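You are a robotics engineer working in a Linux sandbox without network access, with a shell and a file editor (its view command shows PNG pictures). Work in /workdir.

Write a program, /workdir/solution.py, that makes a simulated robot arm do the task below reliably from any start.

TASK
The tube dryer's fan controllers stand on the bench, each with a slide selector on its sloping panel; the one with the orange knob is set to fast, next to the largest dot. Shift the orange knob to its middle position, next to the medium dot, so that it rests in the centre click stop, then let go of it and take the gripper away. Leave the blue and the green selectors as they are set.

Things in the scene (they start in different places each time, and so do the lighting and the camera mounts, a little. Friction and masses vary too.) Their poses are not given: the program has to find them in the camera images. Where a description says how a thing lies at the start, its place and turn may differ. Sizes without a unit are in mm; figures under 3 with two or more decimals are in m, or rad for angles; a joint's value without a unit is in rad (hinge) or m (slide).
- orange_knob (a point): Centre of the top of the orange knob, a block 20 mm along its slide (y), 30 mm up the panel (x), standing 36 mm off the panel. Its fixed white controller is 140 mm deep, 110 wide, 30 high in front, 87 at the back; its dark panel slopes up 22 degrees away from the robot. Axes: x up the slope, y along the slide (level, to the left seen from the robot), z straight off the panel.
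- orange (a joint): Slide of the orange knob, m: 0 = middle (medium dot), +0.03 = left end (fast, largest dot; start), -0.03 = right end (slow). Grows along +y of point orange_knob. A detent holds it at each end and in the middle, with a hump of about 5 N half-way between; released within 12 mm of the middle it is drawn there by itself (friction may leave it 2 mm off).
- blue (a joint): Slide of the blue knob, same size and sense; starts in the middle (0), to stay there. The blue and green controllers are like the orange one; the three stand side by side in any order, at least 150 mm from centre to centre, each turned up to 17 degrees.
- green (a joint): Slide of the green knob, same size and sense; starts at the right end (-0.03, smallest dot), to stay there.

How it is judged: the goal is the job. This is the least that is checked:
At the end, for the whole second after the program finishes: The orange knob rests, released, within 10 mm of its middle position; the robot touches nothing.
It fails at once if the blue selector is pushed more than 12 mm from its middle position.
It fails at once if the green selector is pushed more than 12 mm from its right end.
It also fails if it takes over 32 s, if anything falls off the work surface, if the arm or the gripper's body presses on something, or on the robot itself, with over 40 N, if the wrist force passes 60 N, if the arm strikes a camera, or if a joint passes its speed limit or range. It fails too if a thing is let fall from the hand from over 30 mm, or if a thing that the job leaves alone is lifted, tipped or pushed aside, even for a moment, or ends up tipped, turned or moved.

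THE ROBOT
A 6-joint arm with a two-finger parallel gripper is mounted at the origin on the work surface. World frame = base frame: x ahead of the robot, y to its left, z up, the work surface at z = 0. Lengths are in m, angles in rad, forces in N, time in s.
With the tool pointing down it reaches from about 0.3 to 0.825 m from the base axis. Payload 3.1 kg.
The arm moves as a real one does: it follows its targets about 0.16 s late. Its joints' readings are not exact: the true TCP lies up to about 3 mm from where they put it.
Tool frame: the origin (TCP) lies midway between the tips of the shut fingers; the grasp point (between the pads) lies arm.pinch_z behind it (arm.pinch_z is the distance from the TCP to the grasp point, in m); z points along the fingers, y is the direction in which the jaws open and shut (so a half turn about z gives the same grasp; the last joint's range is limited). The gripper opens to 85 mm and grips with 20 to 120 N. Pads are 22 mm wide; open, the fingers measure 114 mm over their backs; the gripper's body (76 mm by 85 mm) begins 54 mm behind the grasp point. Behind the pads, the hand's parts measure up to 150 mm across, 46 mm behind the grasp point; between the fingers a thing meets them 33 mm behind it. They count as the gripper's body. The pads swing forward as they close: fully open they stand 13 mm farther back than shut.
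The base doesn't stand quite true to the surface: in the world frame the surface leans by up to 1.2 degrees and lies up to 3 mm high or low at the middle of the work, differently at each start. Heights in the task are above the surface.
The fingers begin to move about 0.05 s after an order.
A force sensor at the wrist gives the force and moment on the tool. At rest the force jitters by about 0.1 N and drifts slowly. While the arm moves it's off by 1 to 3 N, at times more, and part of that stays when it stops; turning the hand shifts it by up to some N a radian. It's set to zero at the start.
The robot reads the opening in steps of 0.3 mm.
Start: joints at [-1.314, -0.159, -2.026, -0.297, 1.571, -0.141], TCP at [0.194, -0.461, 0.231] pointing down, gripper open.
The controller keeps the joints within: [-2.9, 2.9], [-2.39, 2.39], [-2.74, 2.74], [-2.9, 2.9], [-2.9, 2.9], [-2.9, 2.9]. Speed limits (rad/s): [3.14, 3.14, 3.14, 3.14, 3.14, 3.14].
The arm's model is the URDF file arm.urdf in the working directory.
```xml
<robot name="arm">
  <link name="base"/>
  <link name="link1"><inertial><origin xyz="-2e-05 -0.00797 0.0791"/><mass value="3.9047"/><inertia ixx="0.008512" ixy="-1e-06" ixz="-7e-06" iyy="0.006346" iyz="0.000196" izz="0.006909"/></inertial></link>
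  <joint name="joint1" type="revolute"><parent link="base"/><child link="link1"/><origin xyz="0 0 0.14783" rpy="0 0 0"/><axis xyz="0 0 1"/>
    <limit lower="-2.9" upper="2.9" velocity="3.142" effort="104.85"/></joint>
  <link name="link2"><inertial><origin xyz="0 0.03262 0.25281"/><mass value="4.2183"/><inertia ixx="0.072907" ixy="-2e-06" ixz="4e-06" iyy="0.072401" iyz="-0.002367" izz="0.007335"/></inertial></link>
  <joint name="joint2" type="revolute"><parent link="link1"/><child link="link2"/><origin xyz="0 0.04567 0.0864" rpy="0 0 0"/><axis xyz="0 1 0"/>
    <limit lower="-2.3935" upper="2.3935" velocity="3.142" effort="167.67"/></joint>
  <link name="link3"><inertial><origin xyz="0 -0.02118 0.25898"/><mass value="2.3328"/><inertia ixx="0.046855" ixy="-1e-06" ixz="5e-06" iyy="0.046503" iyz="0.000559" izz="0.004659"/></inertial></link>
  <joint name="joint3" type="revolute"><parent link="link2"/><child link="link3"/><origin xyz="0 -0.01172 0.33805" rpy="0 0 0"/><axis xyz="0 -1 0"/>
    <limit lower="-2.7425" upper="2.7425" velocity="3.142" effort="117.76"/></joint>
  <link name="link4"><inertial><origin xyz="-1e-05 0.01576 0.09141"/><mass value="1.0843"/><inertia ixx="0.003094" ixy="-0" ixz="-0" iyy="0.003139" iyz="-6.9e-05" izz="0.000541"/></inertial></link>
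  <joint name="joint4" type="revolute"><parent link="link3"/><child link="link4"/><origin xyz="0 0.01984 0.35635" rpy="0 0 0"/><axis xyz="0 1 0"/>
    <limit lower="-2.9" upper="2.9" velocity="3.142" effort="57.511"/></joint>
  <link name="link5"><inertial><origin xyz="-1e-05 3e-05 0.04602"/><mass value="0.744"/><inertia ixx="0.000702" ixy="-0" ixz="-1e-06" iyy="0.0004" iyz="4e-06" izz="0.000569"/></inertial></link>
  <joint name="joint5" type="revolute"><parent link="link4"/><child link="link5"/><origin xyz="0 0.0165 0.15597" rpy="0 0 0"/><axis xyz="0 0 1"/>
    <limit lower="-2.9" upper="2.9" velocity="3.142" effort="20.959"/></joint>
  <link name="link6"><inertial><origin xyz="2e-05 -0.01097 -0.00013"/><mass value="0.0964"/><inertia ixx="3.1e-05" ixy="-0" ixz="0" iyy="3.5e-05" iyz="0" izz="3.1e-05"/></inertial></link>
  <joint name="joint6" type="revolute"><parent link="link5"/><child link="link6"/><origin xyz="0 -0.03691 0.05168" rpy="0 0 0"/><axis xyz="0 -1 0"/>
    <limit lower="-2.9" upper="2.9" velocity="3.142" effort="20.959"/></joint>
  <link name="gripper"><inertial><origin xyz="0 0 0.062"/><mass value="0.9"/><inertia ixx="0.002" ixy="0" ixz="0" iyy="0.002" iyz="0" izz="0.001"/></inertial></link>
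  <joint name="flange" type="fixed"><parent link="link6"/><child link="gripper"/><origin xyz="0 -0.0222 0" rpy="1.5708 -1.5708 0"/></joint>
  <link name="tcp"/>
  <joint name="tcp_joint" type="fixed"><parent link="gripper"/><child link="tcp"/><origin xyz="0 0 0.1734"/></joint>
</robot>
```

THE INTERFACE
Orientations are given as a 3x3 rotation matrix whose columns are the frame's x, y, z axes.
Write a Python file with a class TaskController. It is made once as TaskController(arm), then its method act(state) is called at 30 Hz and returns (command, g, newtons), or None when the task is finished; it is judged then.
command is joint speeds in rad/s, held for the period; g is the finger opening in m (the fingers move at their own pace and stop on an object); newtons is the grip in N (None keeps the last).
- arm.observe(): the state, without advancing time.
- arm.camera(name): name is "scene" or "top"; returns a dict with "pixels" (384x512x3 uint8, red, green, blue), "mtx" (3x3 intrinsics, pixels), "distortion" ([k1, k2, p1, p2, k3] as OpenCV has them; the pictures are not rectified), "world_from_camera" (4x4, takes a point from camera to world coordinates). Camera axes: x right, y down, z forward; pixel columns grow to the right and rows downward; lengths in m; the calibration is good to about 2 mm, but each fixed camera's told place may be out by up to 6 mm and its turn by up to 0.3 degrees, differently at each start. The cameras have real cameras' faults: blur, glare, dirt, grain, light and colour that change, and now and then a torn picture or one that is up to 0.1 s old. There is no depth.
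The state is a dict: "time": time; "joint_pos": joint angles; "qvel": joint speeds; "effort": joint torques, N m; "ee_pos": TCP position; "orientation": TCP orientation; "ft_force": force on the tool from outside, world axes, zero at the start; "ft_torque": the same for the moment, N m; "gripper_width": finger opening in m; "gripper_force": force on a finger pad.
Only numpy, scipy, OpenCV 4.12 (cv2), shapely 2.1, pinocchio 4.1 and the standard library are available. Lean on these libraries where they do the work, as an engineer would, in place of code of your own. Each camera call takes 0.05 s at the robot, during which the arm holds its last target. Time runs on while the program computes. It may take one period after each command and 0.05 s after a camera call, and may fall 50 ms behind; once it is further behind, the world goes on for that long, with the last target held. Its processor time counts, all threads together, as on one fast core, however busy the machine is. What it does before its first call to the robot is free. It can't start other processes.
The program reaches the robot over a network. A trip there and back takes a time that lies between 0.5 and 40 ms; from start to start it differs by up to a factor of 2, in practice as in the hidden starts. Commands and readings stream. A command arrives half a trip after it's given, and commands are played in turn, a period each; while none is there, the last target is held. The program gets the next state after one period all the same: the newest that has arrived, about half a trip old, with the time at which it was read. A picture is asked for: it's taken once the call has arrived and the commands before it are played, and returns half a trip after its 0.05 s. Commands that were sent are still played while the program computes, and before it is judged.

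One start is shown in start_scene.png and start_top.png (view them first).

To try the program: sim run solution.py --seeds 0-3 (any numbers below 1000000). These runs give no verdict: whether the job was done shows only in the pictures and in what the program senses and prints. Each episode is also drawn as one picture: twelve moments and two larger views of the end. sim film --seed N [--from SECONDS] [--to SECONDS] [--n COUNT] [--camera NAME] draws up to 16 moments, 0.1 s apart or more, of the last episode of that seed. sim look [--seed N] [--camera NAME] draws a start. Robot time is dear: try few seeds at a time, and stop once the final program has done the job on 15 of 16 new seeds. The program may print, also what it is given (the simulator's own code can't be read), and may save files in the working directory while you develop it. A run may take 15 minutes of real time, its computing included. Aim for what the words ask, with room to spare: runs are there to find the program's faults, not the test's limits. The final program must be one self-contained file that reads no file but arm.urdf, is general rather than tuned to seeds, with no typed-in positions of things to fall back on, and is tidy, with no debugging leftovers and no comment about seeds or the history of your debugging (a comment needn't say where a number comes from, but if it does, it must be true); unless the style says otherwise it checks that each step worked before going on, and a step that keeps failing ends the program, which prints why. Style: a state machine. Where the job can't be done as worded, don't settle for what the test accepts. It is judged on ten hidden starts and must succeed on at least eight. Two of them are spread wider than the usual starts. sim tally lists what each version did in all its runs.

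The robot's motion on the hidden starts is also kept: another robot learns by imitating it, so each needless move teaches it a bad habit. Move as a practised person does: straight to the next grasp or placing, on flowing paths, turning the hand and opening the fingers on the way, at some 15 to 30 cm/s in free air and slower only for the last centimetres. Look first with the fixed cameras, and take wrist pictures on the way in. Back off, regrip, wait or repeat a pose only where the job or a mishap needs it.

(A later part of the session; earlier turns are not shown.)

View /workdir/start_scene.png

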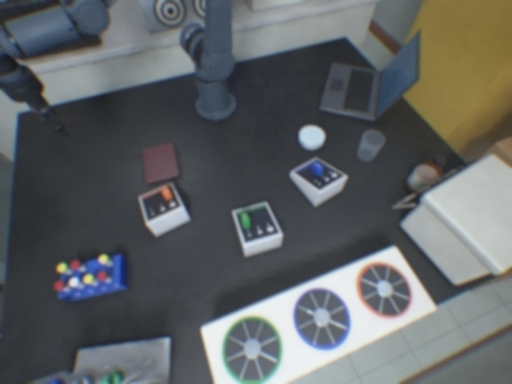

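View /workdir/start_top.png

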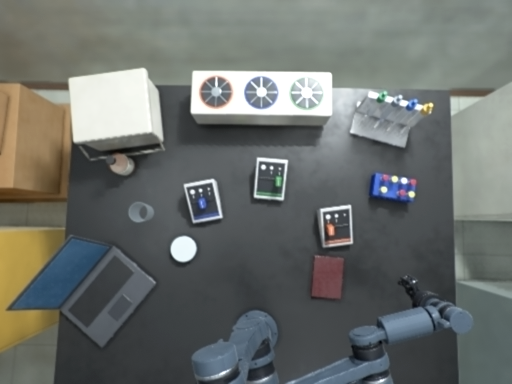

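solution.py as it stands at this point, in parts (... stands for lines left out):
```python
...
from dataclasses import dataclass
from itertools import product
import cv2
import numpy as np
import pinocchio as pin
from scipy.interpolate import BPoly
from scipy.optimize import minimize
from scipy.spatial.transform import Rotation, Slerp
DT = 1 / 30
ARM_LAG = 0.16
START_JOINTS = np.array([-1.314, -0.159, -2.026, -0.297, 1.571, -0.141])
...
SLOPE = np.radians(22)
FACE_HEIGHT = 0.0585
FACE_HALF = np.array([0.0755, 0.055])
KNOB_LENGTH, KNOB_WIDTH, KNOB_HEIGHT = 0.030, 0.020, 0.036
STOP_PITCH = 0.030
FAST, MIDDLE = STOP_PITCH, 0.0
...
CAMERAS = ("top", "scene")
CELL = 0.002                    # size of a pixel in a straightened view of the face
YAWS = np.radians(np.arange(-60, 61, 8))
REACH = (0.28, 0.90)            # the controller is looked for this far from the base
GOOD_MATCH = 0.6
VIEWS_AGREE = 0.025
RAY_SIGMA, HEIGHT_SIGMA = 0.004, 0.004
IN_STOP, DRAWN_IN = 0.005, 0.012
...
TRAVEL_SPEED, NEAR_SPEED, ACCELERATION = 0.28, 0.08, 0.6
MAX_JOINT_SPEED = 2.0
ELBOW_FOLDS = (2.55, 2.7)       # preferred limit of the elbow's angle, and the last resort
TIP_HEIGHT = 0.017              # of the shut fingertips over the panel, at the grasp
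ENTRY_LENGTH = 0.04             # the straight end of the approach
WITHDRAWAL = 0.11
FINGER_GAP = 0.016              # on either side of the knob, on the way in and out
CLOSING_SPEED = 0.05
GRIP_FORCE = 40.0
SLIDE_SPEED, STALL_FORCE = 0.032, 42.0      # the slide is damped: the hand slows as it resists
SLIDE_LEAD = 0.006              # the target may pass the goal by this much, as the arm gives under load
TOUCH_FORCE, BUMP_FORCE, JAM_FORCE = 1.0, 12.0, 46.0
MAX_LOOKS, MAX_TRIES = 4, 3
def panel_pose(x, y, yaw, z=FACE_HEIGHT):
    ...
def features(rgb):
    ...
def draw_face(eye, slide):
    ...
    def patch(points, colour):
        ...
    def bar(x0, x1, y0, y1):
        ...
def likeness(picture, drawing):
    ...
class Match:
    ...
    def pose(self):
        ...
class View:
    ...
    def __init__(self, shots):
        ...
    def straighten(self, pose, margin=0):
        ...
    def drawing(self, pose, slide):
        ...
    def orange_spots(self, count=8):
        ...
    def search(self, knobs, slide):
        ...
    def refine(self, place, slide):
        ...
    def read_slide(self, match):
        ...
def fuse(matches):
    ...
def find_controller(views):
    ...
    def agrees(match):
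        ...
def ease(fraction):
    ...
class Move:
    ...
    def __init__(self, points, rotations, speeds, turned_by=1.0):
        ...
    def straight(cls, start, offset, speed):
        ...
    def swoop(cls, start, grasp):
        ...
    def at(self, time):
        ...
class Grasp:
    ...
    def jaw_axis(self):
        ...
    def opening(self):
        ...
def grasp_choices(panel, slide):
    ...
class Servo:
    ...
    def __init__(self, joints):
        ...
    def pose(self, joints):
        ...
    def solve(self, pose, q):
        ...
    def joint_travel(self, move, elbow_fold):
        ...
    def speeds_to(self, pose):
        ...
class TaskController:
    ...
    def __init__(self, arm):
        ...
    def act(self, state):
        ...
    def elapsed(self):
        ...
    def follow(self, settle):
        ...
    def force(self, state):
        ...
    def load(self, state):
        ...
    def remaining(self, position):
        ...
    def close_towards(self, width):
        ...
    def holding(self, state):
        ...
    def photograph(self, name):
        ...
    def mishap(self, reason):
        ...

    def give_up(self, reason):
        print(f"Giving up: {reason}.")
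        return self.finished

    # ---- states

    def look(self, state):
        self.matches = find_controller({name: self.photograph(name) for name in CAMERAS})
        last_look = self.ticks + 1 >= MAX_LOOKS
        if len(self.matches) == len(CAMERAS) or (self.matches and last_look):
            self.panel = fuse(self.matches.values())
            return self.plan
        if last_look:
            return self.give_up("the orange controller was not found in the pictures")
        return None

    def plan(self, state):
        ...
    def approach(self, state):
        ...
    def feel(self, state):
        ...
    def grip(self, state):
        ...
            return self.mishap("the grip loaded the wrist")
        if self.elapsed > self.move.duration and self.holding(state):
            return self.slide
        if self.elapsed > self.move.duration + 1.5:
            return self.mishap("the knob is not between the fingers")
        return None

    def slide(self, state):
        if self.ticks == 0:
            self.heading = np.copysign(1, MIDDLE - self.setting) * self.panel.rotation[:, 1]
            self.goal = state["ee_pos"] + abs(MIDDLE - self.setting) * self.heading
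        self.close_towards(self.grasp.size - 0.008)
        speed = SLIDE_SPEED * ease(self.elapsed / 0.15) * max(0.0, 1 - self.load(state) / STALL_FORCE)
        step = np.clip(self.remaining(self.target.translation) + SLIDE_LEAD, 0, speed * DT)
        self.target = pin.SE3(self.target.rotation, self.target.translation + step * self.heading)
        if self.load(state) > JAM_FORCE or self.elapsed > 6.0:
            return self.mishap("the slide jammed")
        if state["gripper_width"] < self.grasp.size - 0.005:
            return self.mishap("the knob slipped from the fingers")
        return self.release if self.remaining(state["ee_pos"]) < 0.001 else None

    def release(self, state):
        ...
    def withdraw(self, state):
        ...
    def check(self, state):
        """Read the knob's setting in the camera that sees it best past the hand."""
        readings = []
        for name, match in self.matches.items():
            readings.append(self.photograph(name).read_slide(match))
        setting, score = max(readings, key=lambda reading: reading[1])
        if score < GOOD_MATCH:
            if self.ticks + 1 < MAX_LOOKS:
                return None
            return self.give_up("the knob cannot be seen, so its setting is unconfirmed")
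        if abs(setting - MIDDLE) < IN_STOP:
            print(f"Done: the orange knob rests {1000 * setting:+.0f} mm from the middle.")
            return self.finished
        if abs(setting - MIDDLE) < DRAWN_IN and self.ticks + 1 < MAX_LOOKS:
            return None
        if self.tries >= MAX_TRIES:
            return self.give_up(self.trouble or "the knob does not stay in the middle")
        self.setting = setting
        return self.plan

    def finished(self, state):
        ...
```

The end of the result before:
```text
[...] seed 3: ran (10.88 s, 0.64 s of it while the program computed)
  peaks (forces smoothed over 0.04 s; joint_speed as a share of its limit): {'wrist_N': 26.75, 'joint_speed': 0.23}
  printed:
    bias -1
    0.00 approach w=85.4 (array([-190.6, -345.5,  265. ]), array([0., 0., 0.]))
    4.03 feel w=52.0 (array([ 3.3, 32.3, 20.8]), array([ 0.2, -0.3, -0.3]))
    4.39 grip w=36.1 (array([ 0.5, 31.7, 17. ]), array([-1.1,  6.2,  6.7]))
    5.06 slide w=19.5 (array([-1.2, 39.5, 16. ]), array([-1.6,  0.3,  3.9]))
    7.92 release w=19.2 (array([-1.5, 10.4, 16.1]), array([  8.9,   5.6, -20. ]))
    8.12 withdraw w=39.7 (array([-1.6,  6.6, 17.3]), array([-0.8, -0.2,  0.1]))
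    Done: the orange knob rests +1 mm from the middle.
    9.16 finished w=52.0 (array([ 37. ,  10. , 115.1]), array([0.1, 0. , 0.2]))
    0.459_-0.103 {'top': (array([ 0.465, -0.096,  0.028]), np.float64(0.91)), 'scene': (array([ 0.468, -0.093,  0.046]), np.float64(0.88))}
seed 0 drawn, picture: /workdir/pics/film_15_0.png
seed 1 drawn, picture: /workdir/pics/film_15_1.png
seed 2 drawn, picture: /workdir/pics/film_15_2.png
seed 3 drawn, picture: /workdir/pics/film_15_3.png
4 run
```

```bash
cd /workdir; cat > off2.py <<'E'
import pickle,cv2,numpy as np,glob
import solution as S
np.set_printoptions(precision=3,suppress=True,linewidth=200)
for f in sorted(glob.glob('data/g*.pkl')):
    d=pickle.load(open(f,'rb'))
    V={n:S.View(d[n]) for n in S.CAMERAS};M=S.find_controller(V)
    for n,v in V.items():
        sp=v.orange_spots()
        print(f,n,' '.join('%.2f%s'%((m:=v.search([k],S.FAST)).score,'*' if np.hypot(*(m.place-M[n].place)[:2])<.01 else '') for k in sp),end=' | other knobs ')
        rgb=d[n][0]['pixels'].astype(np.float32)/255
        keep=v.image.copy();out=[]
        for mix in([-.5,1,-.5],[-.5,-.5,1]):
            v.image=keep.copy();v.image[...,1]=rgb@np.float32(mix);ks=v.orange_spots();v.image=keep
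            out.append(v.search(ks,S.FAST).score)
        print(np.array(out),end=' | glare ')
        for g in(.5,.8):
            c=v.projection@[*M[n].pose.translation,1];c=c[:2]/c[2];yy,xx=np.mgrid[:384,:512]
            a=g*np.exp(-((xx-c[0]-6)**2+(yy-c[1])**2)/2/22**2)[...,None]
            w=S.View([dict(s,pixels=np.clip(s['pixels']+a*255*.9,0,255)) for s in d[n]])
            R=S.find_controller({**V,n:w})
            print(g,('%.2f'%R[n].score,(R[n].place-M[n].place)) if n in R else None,end=' ')
        print()
for f in sorted(glob.glob('data/r*.pkl')):
    d=pickle.load(open(f,'rb'));V={n:S.View(s) for n,s in d['shots'][:2]};M=S.find_controller(V)
    print(f,[(n,np.array(S.View(s).read_slide(M[n]))) for n,s in d['shots'][-2:]])
E
python3 off2.py
```

View /workdir/pics/film_15_2.png

```text
data/g00.pkl top 0.91* 0.31 0.42 0.29 0.19 0.31 0.30 0.91* | other knobs [0.327 0.401] | glare 0.5 ('0.85', array([ 0.   ,  0.   , -0.001])) 0.8 ('0.61', array([0.001, 0.002, 0.003])) 
data/g00.pkl scene 0.36 0.46 0.26 0.88* 0.36 0.27 0.46 0.34 | other knobs [0.316 0.463] | glare 0.5 ('0.77', array([ 0.001, -0.001,  0.012])) 0.8 None 
data/g01.pkl top 0.91* 0.17 0.43 0.39 0.17 0.39 0.39 0.45 | other knobs [0.394 0.443] | glare 0.5 ('0.80', array([ 0.001, -0.   ,  0.008])) 0.8 None 
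data/g01.pkl scene 0.43 0.24 0.44 0.83* 0.43 0.25 0.44 0.36 | other knobs [0.43  0.429] | glare 0.5 ('0.80', array([ 0.001, -0.002, -0.003])) 0.8 None 
data/g02.pkl top 0.42 0.09 0.50 0.92* 0.14 0.28 0.43 0.92* | other knobs [0.364 0.509] | glare 0.5 ('0.76', array([ 0.001, -0.   ,  0.002])) 0.8 None 
data/g02.pkl scene 0.34 0.25 0.47 0.89* 0.40 0.21 0.47 0.36 | other knobs [0.344 0.473] | glare 0.5 ('0.74', array([ 0.002, -0.002, -0.015])) 0.8 None 
data/g03.pkl top 0.07 0.27 0.46 0.92* 0.28 0.30 0.92* 0.43 | other knobs [0.367 0.472] | glare 0.5 ('0.76', array([0.002, 0.001, 0.007])) 0.8 None 
data/g03.pkl scene 0.37 0.24 0.42 0.89* 0.18 0.38 0.48 0.42 | other knobs [0.377 0.428] | glare 0.5 ('0.83', array([ 0.   , -0.   , -0.004])) 0.8 None 
data/g04.pkl top 0.92* 0.28 0.13 0.44 0.11 0.28 0.28 0.43 | other knobs [0.384 0.312] | glare 0.5 ('0.74', array([0.001, 0.   , 0.004])) 0.8 None 
data/g04.pkl scene 0.44 0.47 0.22 0.22 0.89* 0.44 0.47 0.32 | other knobs [0.437 0.47 ] | glare 0.5 ('0.80', array([ 0.001, -0.   , -0.009])) 0.8 None 
data/g05.pkl top 0.46 0.91* 0.44 0.17 0.18 0.52 0.41 0.46 | other knobs [0.461 0.42 ] | glare 0.5 ('0.75', array([ 0.001, -0.   ,  0.006])) 0.8 None 
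data/g05.pkl scene 0.39 0.42 0.28 0.39 0.89* 0.24 0.50 0.38 | other knobs [0.405 0.42 ] | glare 0.5 ('0.85', array([-0.   , -0.001,  0.006])) 0.8 None 
data/r0.459_-0.103.pkl [('top', array([0.034, 0.358])), ('scene', array([0.001, 0.884]))]
data/r0.466_-0.094.pkl [('top', array([0.034, 0.326])), ('scene', array([0.001, 0.882]))]
data/r0.492_-0.179.pkl [('top', array([-0.002,  0.547])), ('scene', array([-0.001,  0.879]))]
data/r0.562_-0.101.pkl [('top', array([0.   , 0.782])), ('scene', array([0.001, 0.892]))]
data/r0.596_0.321.pkl [('top', array([0.004, 0.887])), ('scene', array([0.004, 0.848]))]
data/r0.606_0.326.pkl [('top', array([0.002, 0.896])), ('scene', array([0.003, 0.851]))]
```

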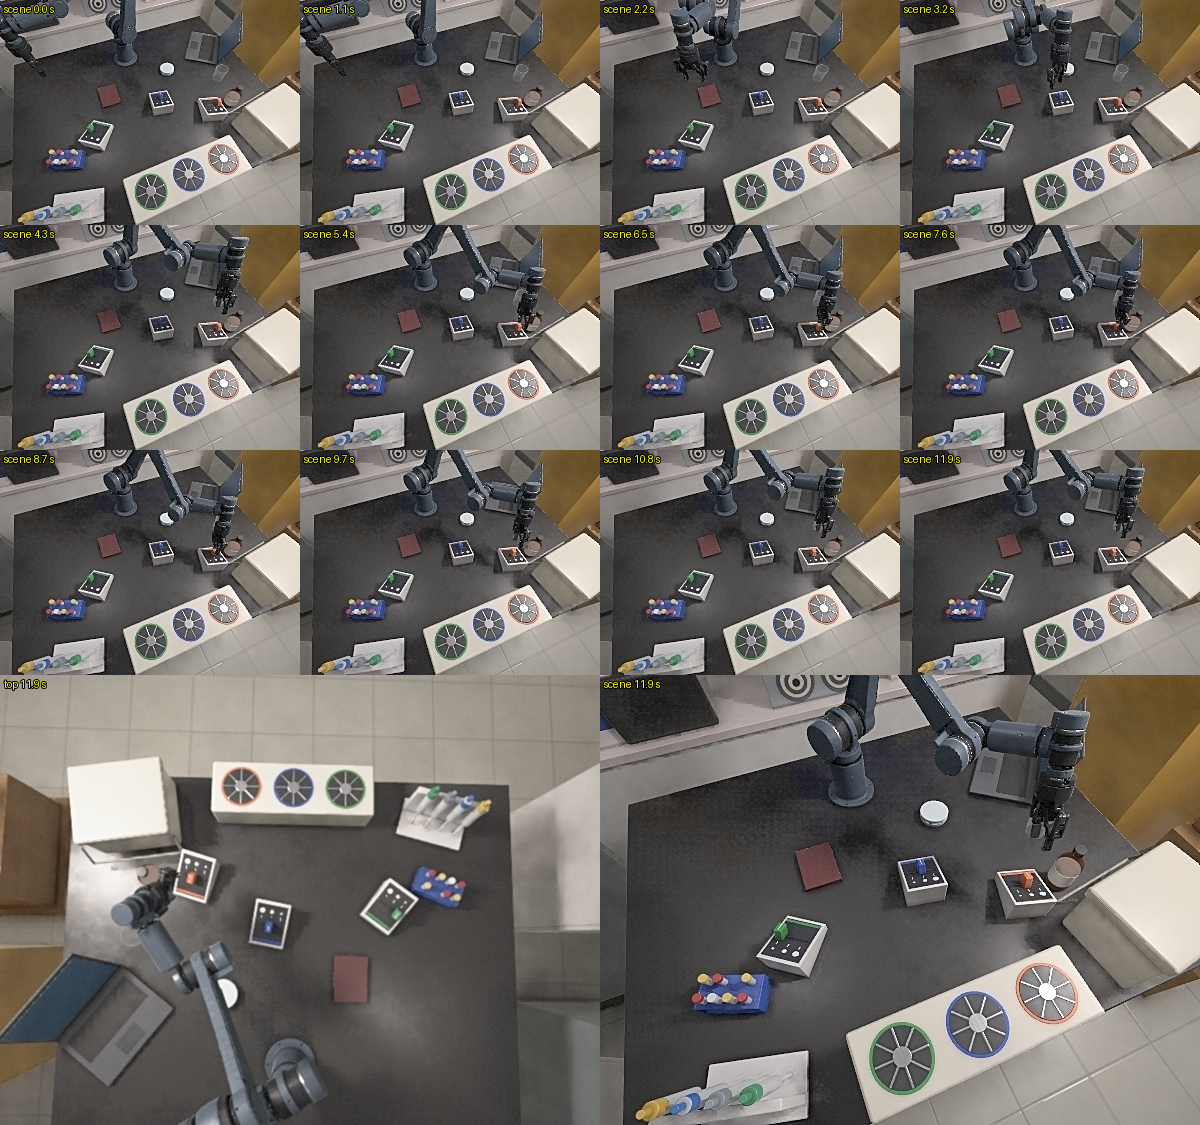

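```bash
cd /workdir; python3 - <<'E'
s=open('solution.py').read()
def rep(a,b):
    global s
    assert s.count(a)>=1,a
    s=s.replace(a,b)
rep('''        last_look = self.ticks + 1 >= MAX_LOOKS
        if len(self.matches) == len(CAMERAS) or (self.matches and last_look):
            self.panel = fuse(self.matches.values())
            return self.plan
        if last_look:
''','''        needed = len(CAMERAS) if self.ticks == 0 else 1
        if len(self.matches) >= needed:
            self.panel = fuse(self.matches.values())
            print(f"Orange controller at {self.panel.translation.round(3)}, seen by {' and '.join(self.matches)}.")
            return self.plan
        if self.ticks + 1 >= MAX_LOOKS:
''')
rep('''    def look(self, state):
''','''    def look(self, state):
        """Find the controller in both cameras; from the second look on, one camera will do."""
''')
rep('''        readings = []
        for name, match in self.matches.items():
            readings.append(self.photograph(name).read_slide(match))
''','''        readings = [self.photograph(name).read_slide(match) for name, match in self.matches.items()]
''')
rep("count=8","count=10")
rep('''    def slide(self, state):
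''','''    def slide(self, state):
        """Carry the knob along until the arm's own reading says it has reached the middle."""
''')
open('solution.py','w').write(s)
E
sed -n '1,60p;195,500p' solution.py; sim run solution.py --seeds 100-107
```

```text
"""Shift the orange slide selector from "fast" to its middle click stop.

The controller is found by matching a drawing of its face in both fixed cameras.
The hand comes down on the knob, centres itself on it by touch, grips it, slides it
one stop and leaves. A last look confirms where the knob rests.
"""
from dataclasses import dataclass
from itertools import product

import cv2
import numpy as np
import pinocchio as pin
from scipy.interpolate import BPoly
from scipy.optimize import minimize
from scipy.spatial.transform import Rotation, Slerp

DT = 1 / 30
ARM_LAG = 0.16
START_JOINTS = np.array([-1.314, -0.159, -2.026, -0.297, 1.571, -0.141])

# The controller. Panel frame: origin in the middle of the sloping face, x up the
# slope, y along the slide, z off the panel.
SLOPE = np.radians(22)
FACE_HEIGHT = 0.0585
FACE_HALF = np.array([0.0755, 0.055])
KNOB_LENGTH, KNOB_WIDTH, KNOB_HEIGHT = 0.030, 0.020, 0.036
STOP_PITCH = 0.030
FAST, MIDDLE = STOP_PITCH, 0.0

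# Vision.
CAMERAS = ("top", "scene")
CELL = 0.002                    # size of a pixel in a straightened view of the face
YAWS = np.radians(np.arange(-60, 61, 8))
REACH = (0.28, 0.90)            # the controller is looked for this far from the base
GOOD_MATCH = 0.6
VIEWS_AGREE = 0.025
RAY_SIGMA, HEIGHT_SIGMA = 0.004, 0.004
IN_STOP, DRAWN_IN = 0.005, 0.012

# Motion.
TRAVEL_SPEED, NEAR_SPEED, ACCELERATION = 0.28, 0.08, 0.6
MAX_JOINT_SPEED = 2.0
ELBOW_FOLDS = (2.55, 2.7)       # preferred limit of the elbow's angle, and the last resort
TIP_HEIGHT = 0.017              # of the shut fingertips over the panel, at the grasp
ENTRY_LENGTH = 0.04             # the straight end of the approach
WITHDRAWAL = 0.11
FINGER_GAP = 0.016              # on either side of the knob, on the way in and out
CLOSING_SPEED = 0.05
GRIP_FORCE = 40.0
SLIDE_SPEED, STALL_FORCE = 0.032, 42.0      # the slide is damped: the hand slows as it resists
SLIDE_LEAD = 0.006              # the target may pass the goal by this much, as the arm gives under load
TOUCH_FORCE, BUMP_FORCE, JAM_FORCE = 1.0, 12.0, 46.0
MAX_LOOKS, MAX_TRIES = 4, 3


# ---------------------------------------------------------------- vision

def panel_pose(x, y, yaw, z=FACE_HEIGHT):
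    return pin.SE3(Rotation.from_euler("ZY", [yaw, -SLOPE]).as_matrix(), np.array([x, y, z]))

    if not found:
        return {}
    best = max(found.values(), key=lambda m: m.score)

    def agrees(match):
        gap = match.place - best.place
        return match.score > GOOD_MATCH and np.hypot(*gap[:2]) < VIEWS_AGREE and abs(gap[2]) < 0.1

    for name, view in views.items():
        if name not in found or not agrees(found[name]):
            found[name] = view.search([best.pose.act(np.array([0, FAST, 0.7 * KNOB_HEIGHT]))], FAST)
    return {name: m for name, m in found.items() if agrees(m)}


# ---------------------------------------------------------------- motion

def ease(fraction):
    return 0.5 - 0.5 * np.cos(np.pi * np.clip(fraction, 0, 1))


class Move:
    """Tool poses in time along a path, from rest to rest; the turn ends at turned_by of its length."""

    def __init__(self, points, rotations, speeds, turned_by=1.0):
        self.points = points
        steps = np.maximum(np.linalg.norm(np.diff(points, axis=0), axis=1), 1e-9)
        length = np.r_[0, np.cumsum(steps)]
        limit = np.broadcast_to(speeds, length.shape) ** 2 * np.r_[0, np.ones(len(steps) - 1), 0]
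        speed = np.sqrt(np.min(limit + 2 * ACCELERATION * abs(length[:, None] - length), axis=1))
        self.times = np.r_[0, np.cumsum(2 * steps / (speed[1:] + speed[:-1]))]
        self.duration = self.times[-1]
        self.turn_time = np.interp(turned_by * length[-1], length, self.times)
        self.turn = Slerp([0, 1], Rotation.from_matrix(rotations))

    @classmethod
    def straight(cls, start, offset, speed):
        points = start.translation + np.outer(ease(np.linspace(0, 1, 60)), offset)
        return cls(points, [start.rotation, start.rotation], speed)

    @classmethod
    def swoop(cls, start, grasp):
        """An arc over the bench that runs into a slow, straight entry along the fingers."""
        back = -grasp.rotation[:, 2]
        entry = grasp.translation + ENTRY_LENGTH * back
        rise = min(0.08, 0.3 * np.linalg.norm(entry - start.translation))
        above = entry + rise * back
        crest = 0.25 * start.translation + 0.75 * above
        crest[:2] *= np.hypot(*entry[:2]) / np.hypot(*crest[:2]) * 1.1      # swing round the base
        crest[2] = above[2] + rise
        knots = np.array([start.translation, crest, above + [0, 0, rise], entry + 0.6 * rise * back, entry])
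        arc = BPoly(knots[:, None], [0, 1])(ease(np.linspace(0, 1, 200)))
        points = np.vstack([arc, np.linspace(entry, grasp.translation, 40)[1:]])
        to_go = np.linalg.norm(points - grasp.translation, axis=1)
        speeds = np.interp(to_go, [0.035, 0.16], [NEAR_SPEED, TRAVEL_SPEED])
        return cls(points, [start.rotation, grasp.rotation], speeds, turned_by=0.85)

    def at(self, time):
        position = np.array([np.interp(time, self.times, axis) for axis in self.points.T])
        return pin.SE3(self.turn(ease(time / self.turn_time)).as_matrix(), position)


@dataclass
class Grasp:
    pose: pin.SE3
    size: float                 # of the knob between the jaws

    @property
    def jaw_axis(self):
        return self.pose.rotation[:, 1]

    @property
    def opening(self):
        return self.size + 2 * FINGER_GAP


def grasp_choices(panel, slide):
    """Pairs of grasps a half turn apart, the preferred pair first.

    Square to the panel on the knob's front and back, the hand's wide side lies over the
    controller, clear of tall things beside it. Near the base the elbow cannot fold that
    far, so there an upright hand takes the knob by its sides.
    """
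    tip = panel.act(np.array([0, slide, TIP_HEIGHT]))
    uphill, along, normal = panel.rotation.T
    for jaws, fingers, size in ((uphill, -normal, KNOB_LENGTH), (along, np.array([0, 0, -1.0]), KNOB_WIDTH)):
        yield [Grasp(pin.SE3(np.column_stack([np.cross(y, fingers), y, fingers]), tip), size)
               for y in (jaws, -jaws)]


class Servo:
    """Turns tool poses into joint speeds, keeping track of the arm's joint target."""

    def __init__(self, joints):
        self.model = pin.buildModelFromUrdf("arm.urdf")
        self.data = self.model.createData()
        self.tcp = self.model.getFrameId("tcp")
        self.limits = self.model.upperPositionLimit - 0.03
        # The arm rests a little off its target, which at the start is the stated start pose.
        at_start = np.abs(joints - START_JOINTS).max() < 0.02
        self.joints = np.array(START_JOINTS if at_start else joints)

    def pose(self, joints):
        pin.framesForwardKinematics(self.model, self.data, joints)
        return self.data.oMf[self.tcp].copy()

    def solve(self, pose, q):
        """Joint angles for a pose near the one at q."""
        for _ in range(3):
            error = pin.log6(self.pose(q).actInv(pose)).vector
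            jacobian = pin.computeFrameJacobian(self.model, self.data, q, self.tcp)
            q = q + np.linalg.solve(jacobian.T @ jacobian + 1e-5 * np.eye(6), jacobian.T @ error)
        return q

    def joint_travel(self, move, elbow_fold):
        """How far the joints turn over a move; infinite if one of them would go too far."""
        path = [self.joints]
        for time in np.linspace(0, move.duration, 30):
            path.append(self.solve(move.at(time), path[-1]))
        extremes = np.abs(path).max(axis=0)
        if np.any(extremes > self.limits) or extremes[2] > elbow_fold:
            return np.inf
        return np.abs(np.diff(path, axis=0)).sum()

    def speeds_to(self, pose):
        q = np.clip(self.solve(pose, self.joints), -self.limits, self.limits)
        speeds = (q - self.joints) / DT
        speeds /= max(1.0, np.abs(speeds).max() / MAX_JOINT_SPEED)
        self.joints += speeds * DT
        return speeds


# ---------------------------------------------------------------- the task

class TaskController:
    """A state machine: look, plan, approach, feel, grip, slide, release, withdraw, check.

    Each state is a method that runs once a period and returns the next state, or None to stay.
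    """

    def __init__(self, arm):
        cv2.setNumThreads(1)
        self.arm = arm
        self.servo = Servo(arm.observe()["joint_pos"])
        self.target = self.servo.pose(self.servo.joints)
        self.opening = None
        self.state, self.ticks = self.look, 0
        self.move = None
        self.matches = {}
        self.panel = None
        self.grasp = None
        self.setting = FAST     # where on its slide the knob was last seen
        self.rest_force = np.zeros(3)
        self.goal = None        # where the TCP is bound while it centres or slides
        self.heading = None
        self.tries = 0
        self.trouble = None

    def act(self, state):
        if self.opening is None:
            self.opening = state["gripper_width"]
        while (following := self.state(state)) is not None:
            self.state, self.ticks = following, 0
        if self.state == self.finished:
            return None
        self.ticks += 1
        return self.servo.speeds_to(self.target), self.opening, GRIP_FORCE

    # ---- helpers

    @property
    def elapsed(self):
        """Time in this state at the end of the present period."""
        return (self.ticks + 1) * DT

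    def follow(self, settle):
        """Advance along the present move; true once it has been over for settle seconds."""
        self.target = self.move.at(self.elapsed)
        return self.elapsed > self.move.duration + settle

    def force(self, state):
        """Force on the hand beyond what was last read free of contact."""
        return state["ft_force"] - self.rest_force

    def load(self, state):
        return np.linalg.norm(self.force(state))

    def remaining(self, position):
        return (self.goal - position) @ self.heading

    def close_towards(self, width):
        self.opening = min(self.opening, max(width, self.opening - CLOSING_SPEED * DT))

    def holding(self, state):
        return abs(state["gripper_width"] - self.grasp.size) < 0.004 and state["gripper_force"] > 0.3 * GRIP_FORCE

    def photograph(self, name):
        return View([self.arm.camera(name) for _ in range(3)])

    def mishap(self, reason):
        print(f"Backing off: {reason}.")
        self.trouble = reason
        return self.release

    def give_up(self, reason):
        print(f"Giving up: {reason}.")
        return self.finished

    # ---- states

    def look(self, state):
        """Find the controller in both cameras; from the second look on, one camera will do."""
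        self.matches = find_controller({name: self.photograph(name) for name in CAMERAS})
        needed = len(CAMERAS) if self.ticks == 0 else 1
        if len(self.matches) >= needed:
            self.panel = fuse(self.matches.values())
            print(f"Orange controller at {self.panel.translation.round(3)}, seen by {' and '.join(self.matches)}.")
            return self.plan
        if self.ticks + 1 >= MAX_LOOKS:
            return self.give_up("the orange controller was not found in the pictures")
        return None

    def plan(self, state):
        self.tries += 1
        self.trouble = None
        for elbow_fold, grasps in product(ELBOW_FOLDS, grasp_choices(self.panel, self.setting)):
            moves = [Move.swoop(self.target, grasp.pose) for grasp in grasps]
            travels = [self.servo.joint_travel(move, elbow_fold) for move in moves]
            best = np.argmin(travels)
            if np.isfinite(travels[best]):
                self.grasp, self.move = grasps[best], moves[best]
                return self.approach
        return self.give_up("the knob is out of the arm's range")

    def approach(self, state):
        self.close_towards(self.grasp.opening)
        if np.linalg.norm(state["ee_pos"] - self.grasp.pose.translation) > ENTRY_LENGTH:
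            self.rest_force += 0.1 * self.force(state)
        if self.load(state) > BUMP_FORCE:
            return self.mishap("the hand met something on its way in")
        return self.feel if self.follow(settle=ARM_LAG - 0.05) else None

    def feel(self, state):
        """Close until one finger touches the knob, which tells where the knob's centre is."""
        self.close_towards(0.0)
        push = self.force(state) @ self.grasp.jaw_axis
        gap = max(state["gripper_width"] - self.grasp.size, 0.0) / 2
        touching = state["gripper_force"] > TOUCH_FORCE / 2
        if not touching:
            self.rest_force += 0.2 * self.force(state)
        if (touching and abs(push) > TOUCH_FORCE) or gap < 0.0005:
            self.heading = np.copysign(1, push) * self.grasp.jaw_axis
            self.goal = state["ee_pos"] + gap * self.heading
            self.move = Move.straight(self.target, self.remaining(self.target.translation) * self.heading, 0.05)
            self.opening = state["gripper_width"]
            return self.grip
        if self.elapsed > 2.0:
            return self.mishap("the fingers did not close")
        return None

    def grip(self, state):
        """Centre the hand on the knob while the fingers close in step with it."""
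        overdue = self.follow(settle=0.45)
        off_centre = self.remaining(state["ee_pos"])
        if overdue or off_centre < 0.0015:
            self.close_towards(self.grasp.size - 0.008)
        else:
            self.close_towards(self.grasp.size + 2 * off_centre)
        if self.load(state) > JAM_FORCE:
            return self.mishap("the grip loaded the wrist")
        if self.elapsed > self.move.duration and self.holding(state):
            return self.slide
        if self.elapsed > self.move.duration + 1.5:
            return self.mishap("the knob is not between the fingers")
        return None

    def slide(self, state):
        """Carry the knob along until the arm's own reading says it has reached the middle."""
        if self.ticks == 0:
            self.heading = np.copysign(1, MIDDLE - self.setting) * self.panel.rotation[:, 1]
            self.goal = state["ee_pos"] + abs(MIDDLE - self.setting) * self.heading
        self.close_towards(self.grasp.size - 0.008)
        speed = SLIDE_SPEED * ease(self.elapsed / 0.15) * max(0.0, 1 - self.load(state) / STALL_FORCE)
        step = np.clip(self.remaining(self.target.translation) + SLIDE_LEAD, 0, speed * DT)
        self.target = pin.SE3(self.target.rotation, self.target.translation + step * self.heading)
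        if self.load(state) > JAM_FORCE or self.elapsed > 6.0:
            return self.mishap("the slide jammed")
        if state["gripper_width"] < self.grasp.size - 0.005:
            return self.mishap("the knob slipped from the fingers")
        return self.release if self.remaining(state["ee_pos"]) < 0.001 else None

    def release(self, state):
        if self.ticks == 0:     # unload the arm, or it springs on as the fingers open
            self.target = pin.SE3(self.target.rotation, np.array(state["ee_pos"]))
        self.opening = self.grasp.opening
        if state["gripper_width"] > self.grasp.size + FINGER_GAP:
            return self.withdraw
        if self.elapsed > 1.5:
            return self.give_up("the fingers did not open")
        return None

    def withdraw(self, state):
        if self.ticks == 0:
            self.move = Move.straight(self.target, -WITHDRAWAL * self.target.rotation[:, 2], 0.2)
        return self.check if self.follow(settle=ARM_LAG) else None

    def check(self, state):
seed 100: ran (12.05 s, 0.57 s of it while the program computed)
  peaks (forces smoothed over 0.04 s; joint_speed as a share of its limit): {'wrist_N': 36.6, 'joint_speed': 0.29}
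  printed:
    Orange controller at [ 0.585 -0.283  0.058], seen by top and scene.
    Done: the orange knob rests -2 mm from the middle.
seed 101: ran (11.24 s, 0.7 s of it while the program computed)
  peaks (forces smoothed over 0.04 s; joint_speed as a share of its limit): {'wrist_N': 34.44, 'joint_speed': 0.31}
  printed:
    Orange controller at [ 0.552 -0.24   0.058], seen by top and scene.
    Done: the orange knob rests -2 mm from the middle.
seed 102: ran (11.22 s, 0.68 s of it while the program computed)
  peaks (forces smoothed over 0.04 s; joint_speed as a share of its limit): {'wrist_N': 34.08, 'joint_speed': 0.29}
  printed:
    Orange controller at [0.587 0.096 0.06 ], seen by top and scene.
    Done: the orange knob rests +1 mm from the middle.
seed 103: ran (9.22 s, 0.72 s of it while the program computed)
  peaks (forces smoothed over 0.04 s; joint_speed as a share of its limit): {'wrist_N': 26.48, 'joint_speed': 0.3}
  printed:
    Orange controller at [ 0.491 -0.378  0.058], seen by top and scene.
    Done: the orange knob rests +0 mm from the middle.
seed 104: ran (12.0 s, 0.66 s of it while the program computed)
  peaks (forces smoothed over 0.04 s; joint_speed as a share of its limit): {'wrist_N': 29.9, 'joint_speed': 0.23}
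  printed:
    Orange controller at [0.545 0.336 0.057], seen by top and scene.
    Done: the orange knob rests +1 mm from the middle.
seed 105: ran (10.51 s, 0.67 s of it while the program computed)
  peaks (forces smoothed over 0.04 s; joint_speed as a share of its limit): {'wrist_N': 28.4, 'joint_speed': 0.3}
  printed:
    Orange controller at [ 0.539 -0.019  0.06 ], seen by top and scene.
    Done: the orange knob rests +1 mm from the middle.
seed 106: ran (10.22 s, 0.68 s of it while the program computed)
  peaks (forces smoothed over 0.04 s; joint_speed as a share of its limit): {'wrist_N': 32.42, 'joint_speed': 0.29}
  printed:
    Orange controller at [ 0.574 -0.342  0.059], seen by top and scene.
    Done: the orange knob rests -2 mm from the middle.
seed 107: ran (10.13 s, 0.62 s of it while the program computed)
  peaks (forces smoothed over 0.04 s; joint_speed as a share of its limit): {'wrist_N': 30.17, 'joint_speed': 0.23}
  printed:
    Orange controller at [ 0.422 -0.234  0.057], seen by top and scene.
    Done: the orange knob rests -2 mm from the middle.
seed 100 drawn, picture: /workdir/pics/film_23_100.png
seed 101 drawn, picture: /workdir/pics/film_23_101.png
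seed 102 drawn, picture: /workdir/pics/film_23_102.png
seed 103 drawn, picture: /workdir/pics/film_23_103.png
seed 104 drawn, picture: /workdir/pics/film_23_104.png
seed 105 drawn, picture: /workdir/pics/film_23_105.png
seed 106 drawn, picture: /workdir/pics/film_23_106.png
seed 107 drawn, picture: /workdir/pics/film_23_107.png
8 run
```

```bash
cd /workdir; sim run solution.py --seeds 108-115 | grep -v drawn; cat > m.py <<'E'
import cv2,numpy as np,glob
for k,rng in enumerate((range(100,108),range(108,116))):
    T=[]
    for s in rng:
        im=cv2.imread(glob.glob(f'pics/film_*_{s}.png')[0])
        a=cv2.resize(im[:225,:300],(600,450),interpolation=cv2.INTER_CUBIC)[70:370,70:570];b=im[675:1125,600:][70:370,70:570]
        T.append(cv2.putText(np.hstack([a,b]),str(s),(5,20),0,.7,(0,255,255),2))
    cv2.imwrite(f'm{k}.png',np.vstack([np.hstack(T[i:i+2]) for i in range(0,8,2)]))
E
python3 m.py
```

View /workdir/m0.png

View /workdir/m1.png

```text
seed 108: ran (11.37 s, 0.73 s of it while the program computed)
  peaks (forces smoothed over 0.04 s; joint_speed as a share of its limit): {'wrist_N': 34.34, 'joint_speed': 0.3}
  printed:
    Orange controller at [ 0.571 -0.219  0.06 ], seen by top and scene.
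    Done: the orange knob rests -1 mm from the middle.
seed 109: ran (11.94 s, 0.7 s of it while the program computed)
  peaks (forces smoothed over 0.04 s; joint_speed as a share of its limit): {'wrist_N': 34.99, 'joint_speed': 0.26}
  printed:
    Orange controller at [ 0.611 -0.126  0.06 ], seen by top and scene.
    Done: the orange knob rests +0 mm from the middle.
seed 110: ran (10.17 s, 0.72 s of it while the program computed)
  peaks (forces smoothed over 0.04 s; joint_speed as a share of its limit): {'wrist_N': 30.18, 'joint_speed': 0.27}
  printed:
    Orange controller at [ 0.575 -0.224  0.055], seen by top and scene.
    Done: the orange knob rests -1 mm from the middle.
seed 111: ran (11.04 s, 0.7 s of it while the program computed)
  peaks (forces smoothed over 0.04 s; joint_speed as a share of its limit): {'wrist_N': 34.13, 'joint_speed': 0.3}
  printed:
    Orange controller at [ 0.557 -0.216  0.06 ], seen by top and scene.
    Done: the orange knob rests -1 mm from the middle.
seed 112: ran (11.22 s, 0.71 s of it while the program computed)
  peaks (forces smoothed over 0.04 s; joint_speed as a share of its limit): {'wrist_N': 23.29, 'joint_speed': 0.26}
  printed:
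    Orange controller at [0.453 0.276 0.057], seen by top and scene.
    Done: the orange knob rests +2 mm from the middle.
seed 113: ran (13.91 s, 0.7 s of it while the program computed)
  peaks (forces smoothed over 0.04 s; joint_speed as a share of its limit): {'wrist_N': 37.32, 'joint_speed': 0.23}
  printed:
    Orange controller at [0.462 0.011 0.061], seen by top and scene.
    Done: the orange knob rests +1 mm from the middle.
seed 114: stopped at 32.01 s: out of time (32.01 s, 0.8 s of it while the program computed)
  peaks (forces smoothed over 0.04 s; joint_speed as a share of its limit): {'wrist_N': 43.61, 'joint_speed': 0.36}
  printed:
    Orange controller at [ 0.543 -0.019  0.059], seen by top and scene.
    Backing off: the slide jammed.
    Backing off: the slide jammed.
    Backing off: the slide jammed.
seed 115: ran (11.46 s, 0.72 s of it while the program computed)
  peaks (forces smoothed over 0.04 s; joint_speed as a share of its limit): {'wrist_N': 33.64, 'joint_speed': 0.32}
  printed:
    Orange controller at [ 0.515 -0.006  0.056], seen by top and scene.
    Done: the orange knob rests +0 mm from the middle.
8 run
```

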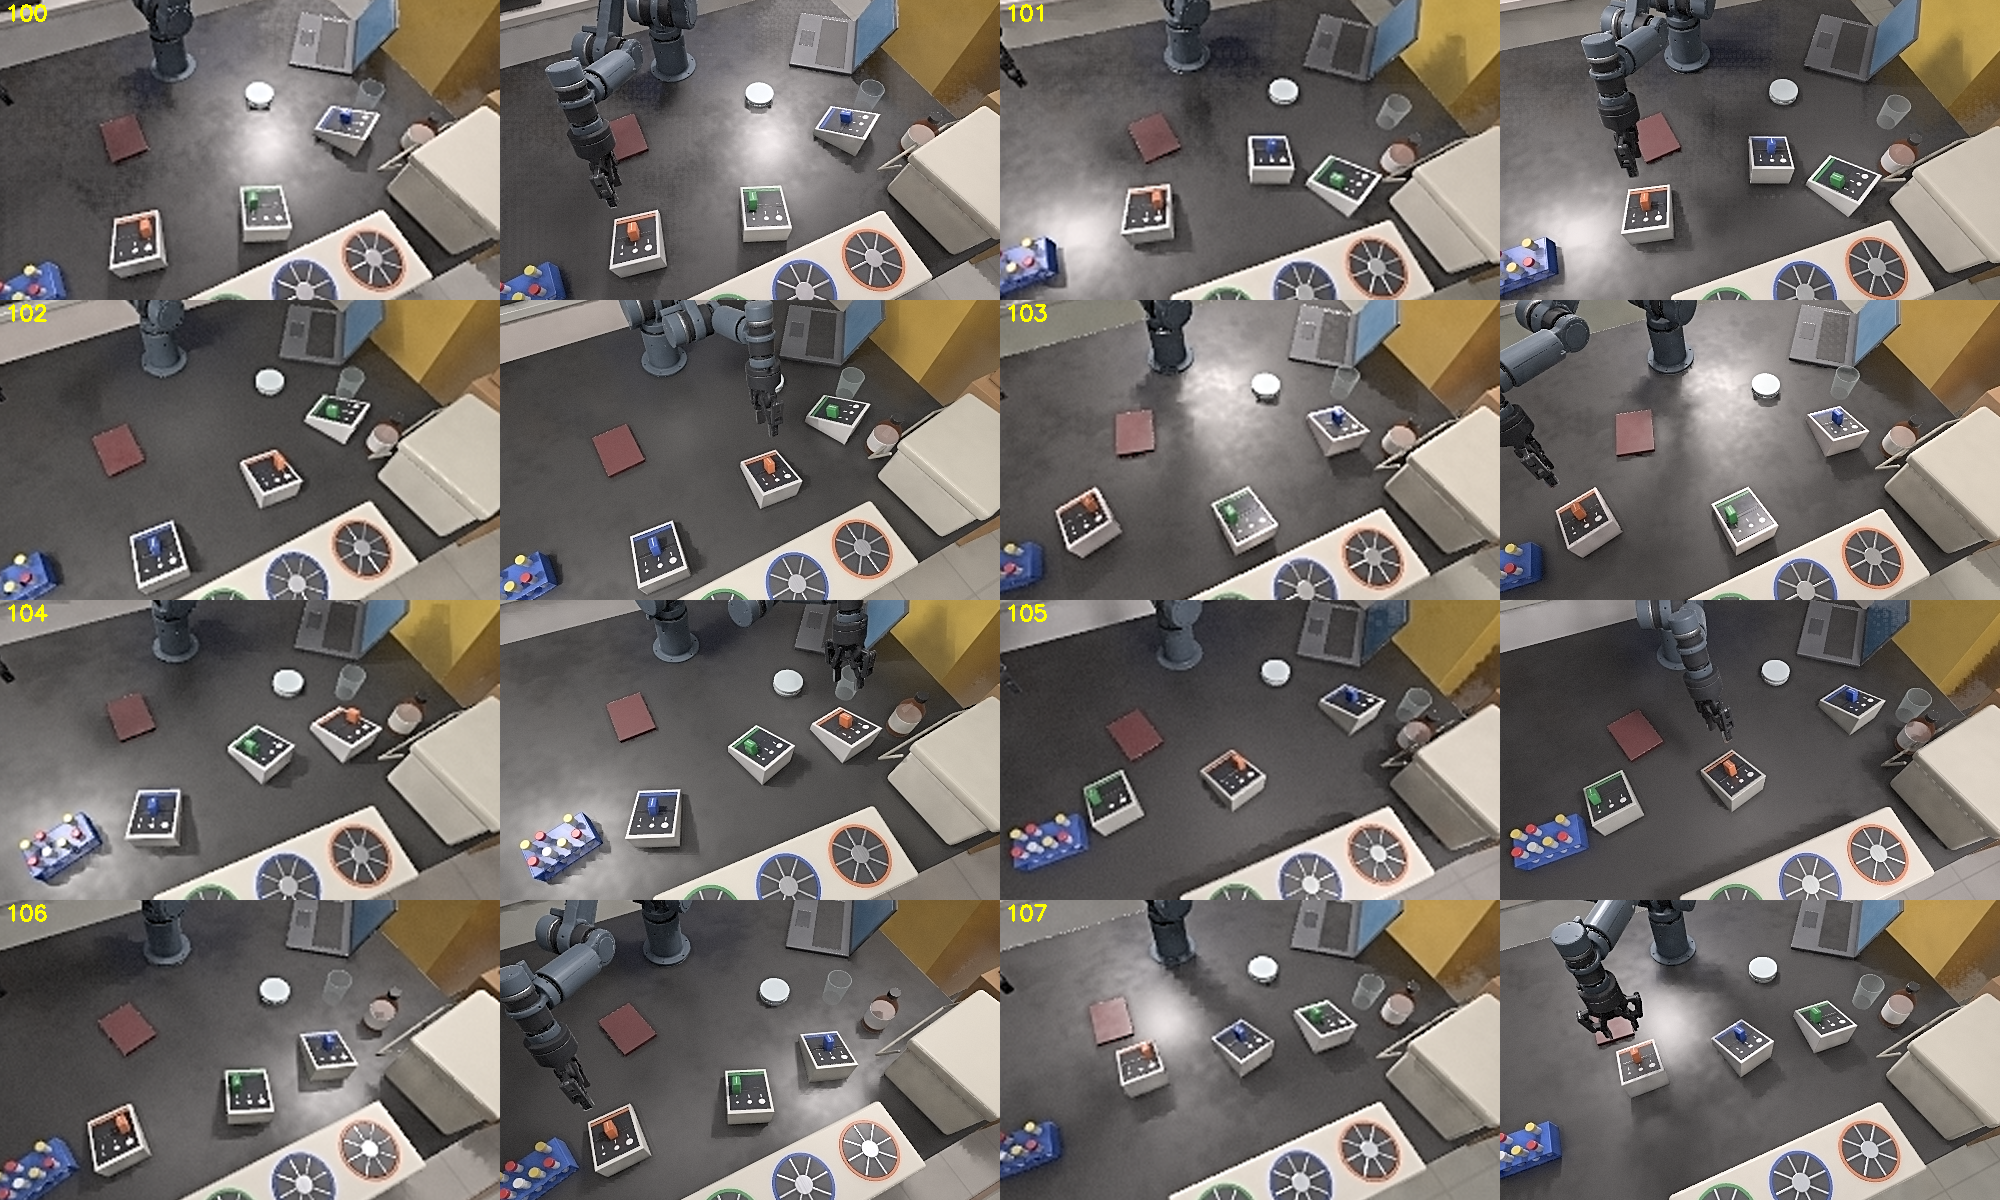

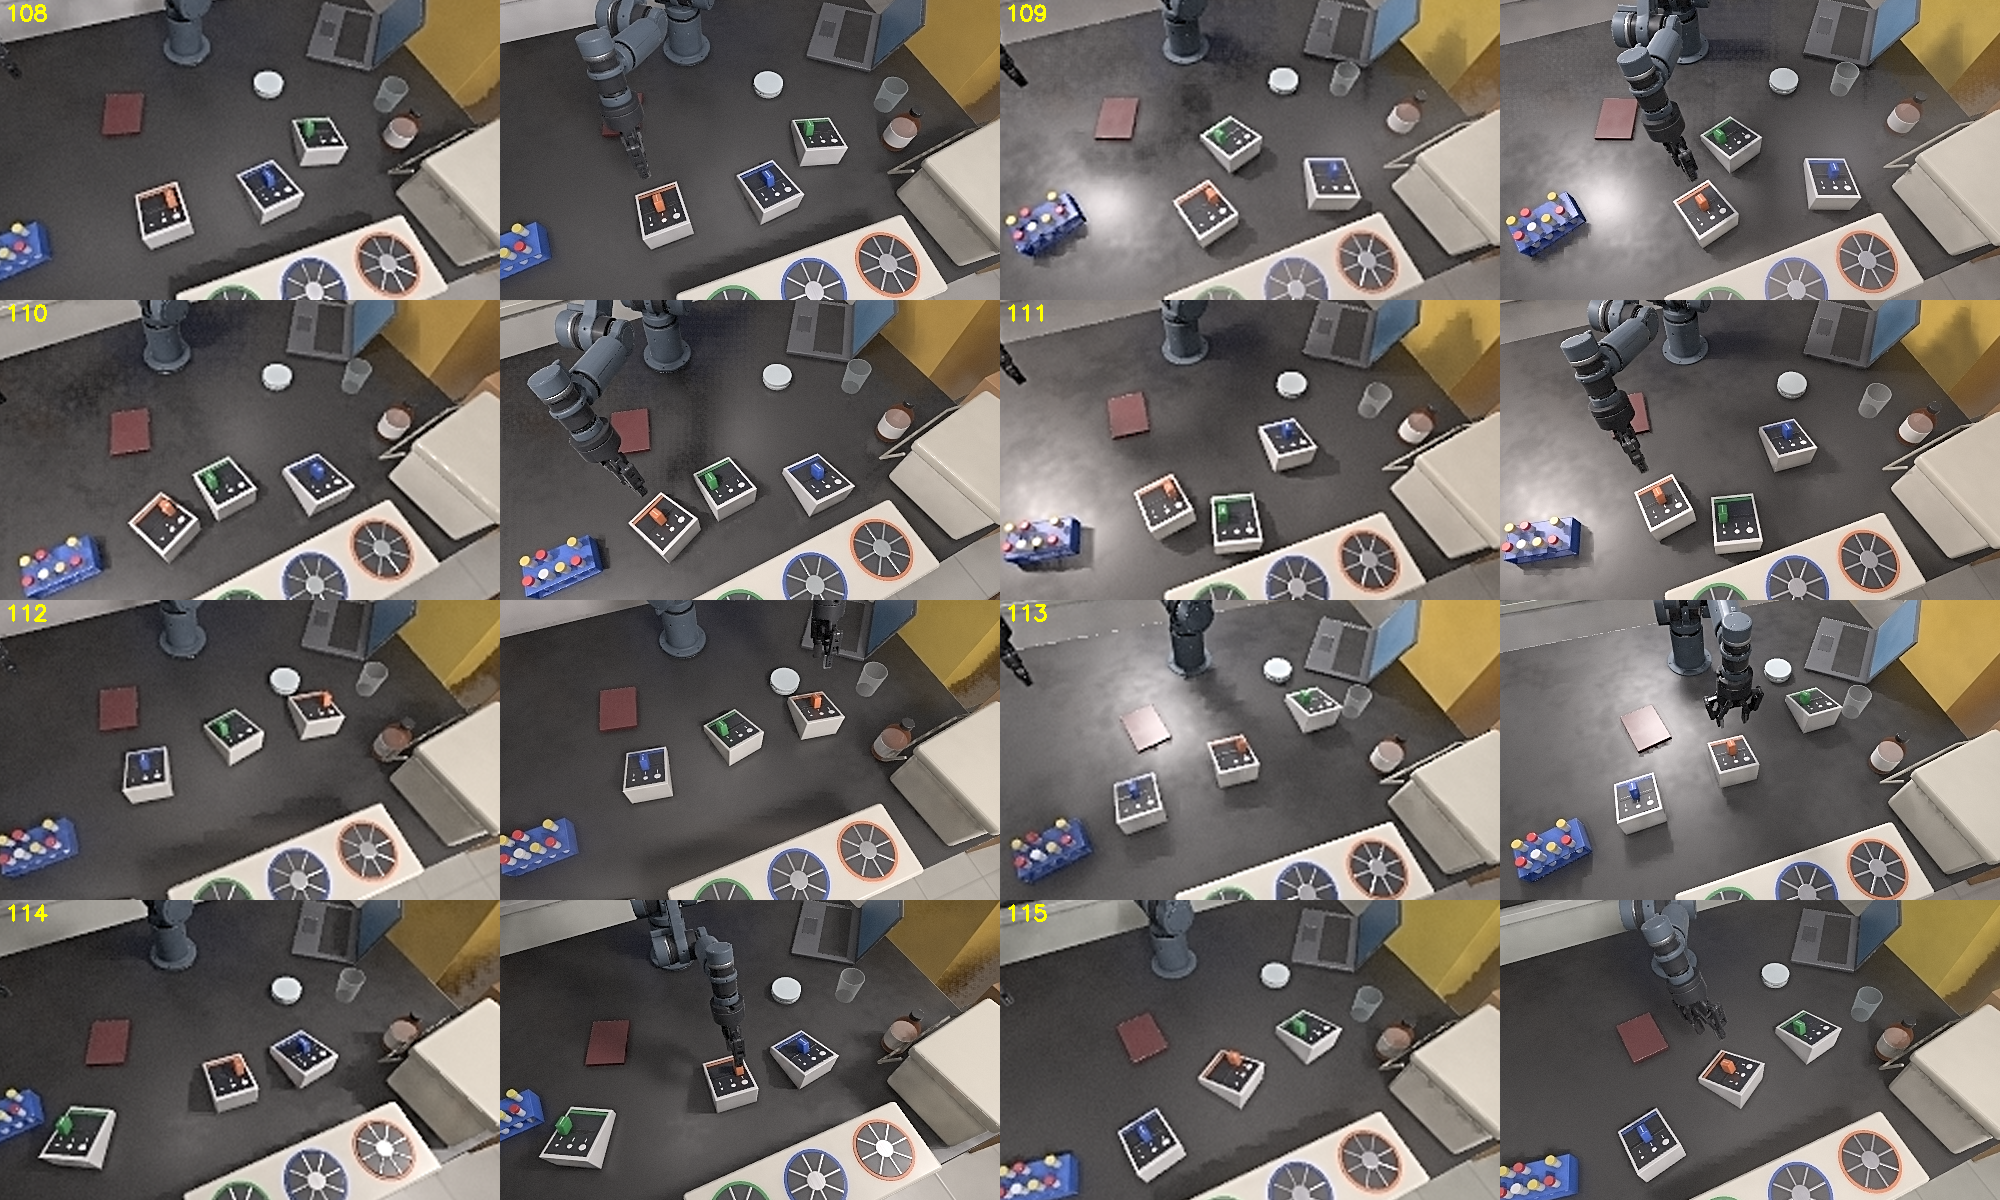

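```bash
cd /workdir; sim film --seed 114 --from 4 --to 13 --n 9 | tee f.txt; cp $(grep -o '/workdir/pics/[^ ]*png' f.txt | tail -1) z.png; sim tally; tail -20 solution.py; mkdir -p dev; mv grab.py view*.py v3.py lay.py off*.py tri.py kin*.py dbg*.py exp_mid.py tr.py idn.py m.py m?.png all.png f.txt data dev/; ls
```

View /workdir/z.png

```text
picture: /workdir/pics/part_0_114.png
version 1, grab.py: 6 runs, on seeds 0-5; peak wrist force 0 N, highest fall 0 mm, largest shift of a thing to be left alone 0 mm
version 2, dbg.py: 2 runs, on seeds 2-3; peak wrist force 30 N, highest fall 0 mm, largest shift of a thing to be left alone 0 mm
version 3, dbg.py: 1 runs, on seeds 3; peak wrist force 30 N, highest fall 0 mm, largest shift of a thing to be left alone 0 mm
version 4, dbg.py: 2 runs, on seeds 2-3; peak wrist force 34 N, highest fall 0 mm, largest shift of a thing to be left alone 0 mm
version 5, dbg.py: 4 runs, on seeds 0-3; peak wrist force 33 N, highest fall 0 mm, largest shift of a thing to be left alone 0 mm
version 6, solution.py as it stands: 16 runs, on seeds 100-115; peak wrist force 44 N, highest fall 0 mm, largest shift of a thing to be left alone 0 mm
    def check(self, state):
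        """Read the knob's setting in the camera that sees it best past the hand."""
        readings = [self.photograph(name).read_slide(match) for name, match in self.matches.items()]
        setting, score = max(readings, key=lambda reading: reading[1])
        if score < GOOD_MATCH:
            if self.ticks + 1 < MAX_LOOKS:
                return None
            return self.give_up("the knob cannot be seen, so its setting is unconfirmed")
        if abs(setting - MIDDLE) < IN_STOP:
            print(f"Done: the orange knob rests {1000 * setting:+.0f} mm from the middle.")
            return self.finished
        if abs(setting - MIDDLE) < DRAWN_IN and self.ticks + 1 < MAX_LOOKS:
            return None
        if self.tries >= MAX_TRIES:
            return self.give_up(self.trouble or "the knob does not stay in the middle")
        self.setting = setting
        return self.plan

    def finished(self, state):
        return None
arm.urdf
dev
pics
solution.py
start_scene.png
start_top.png
z.png
```

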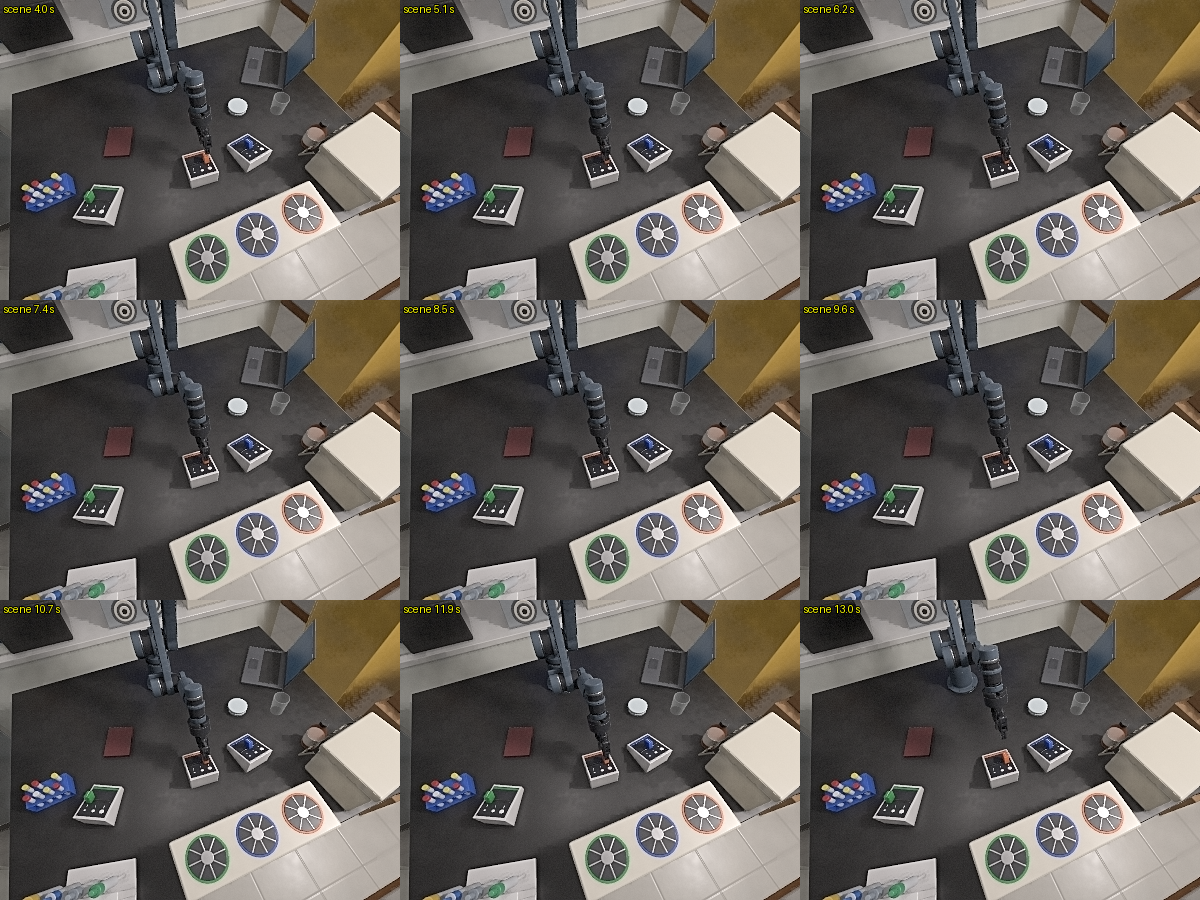

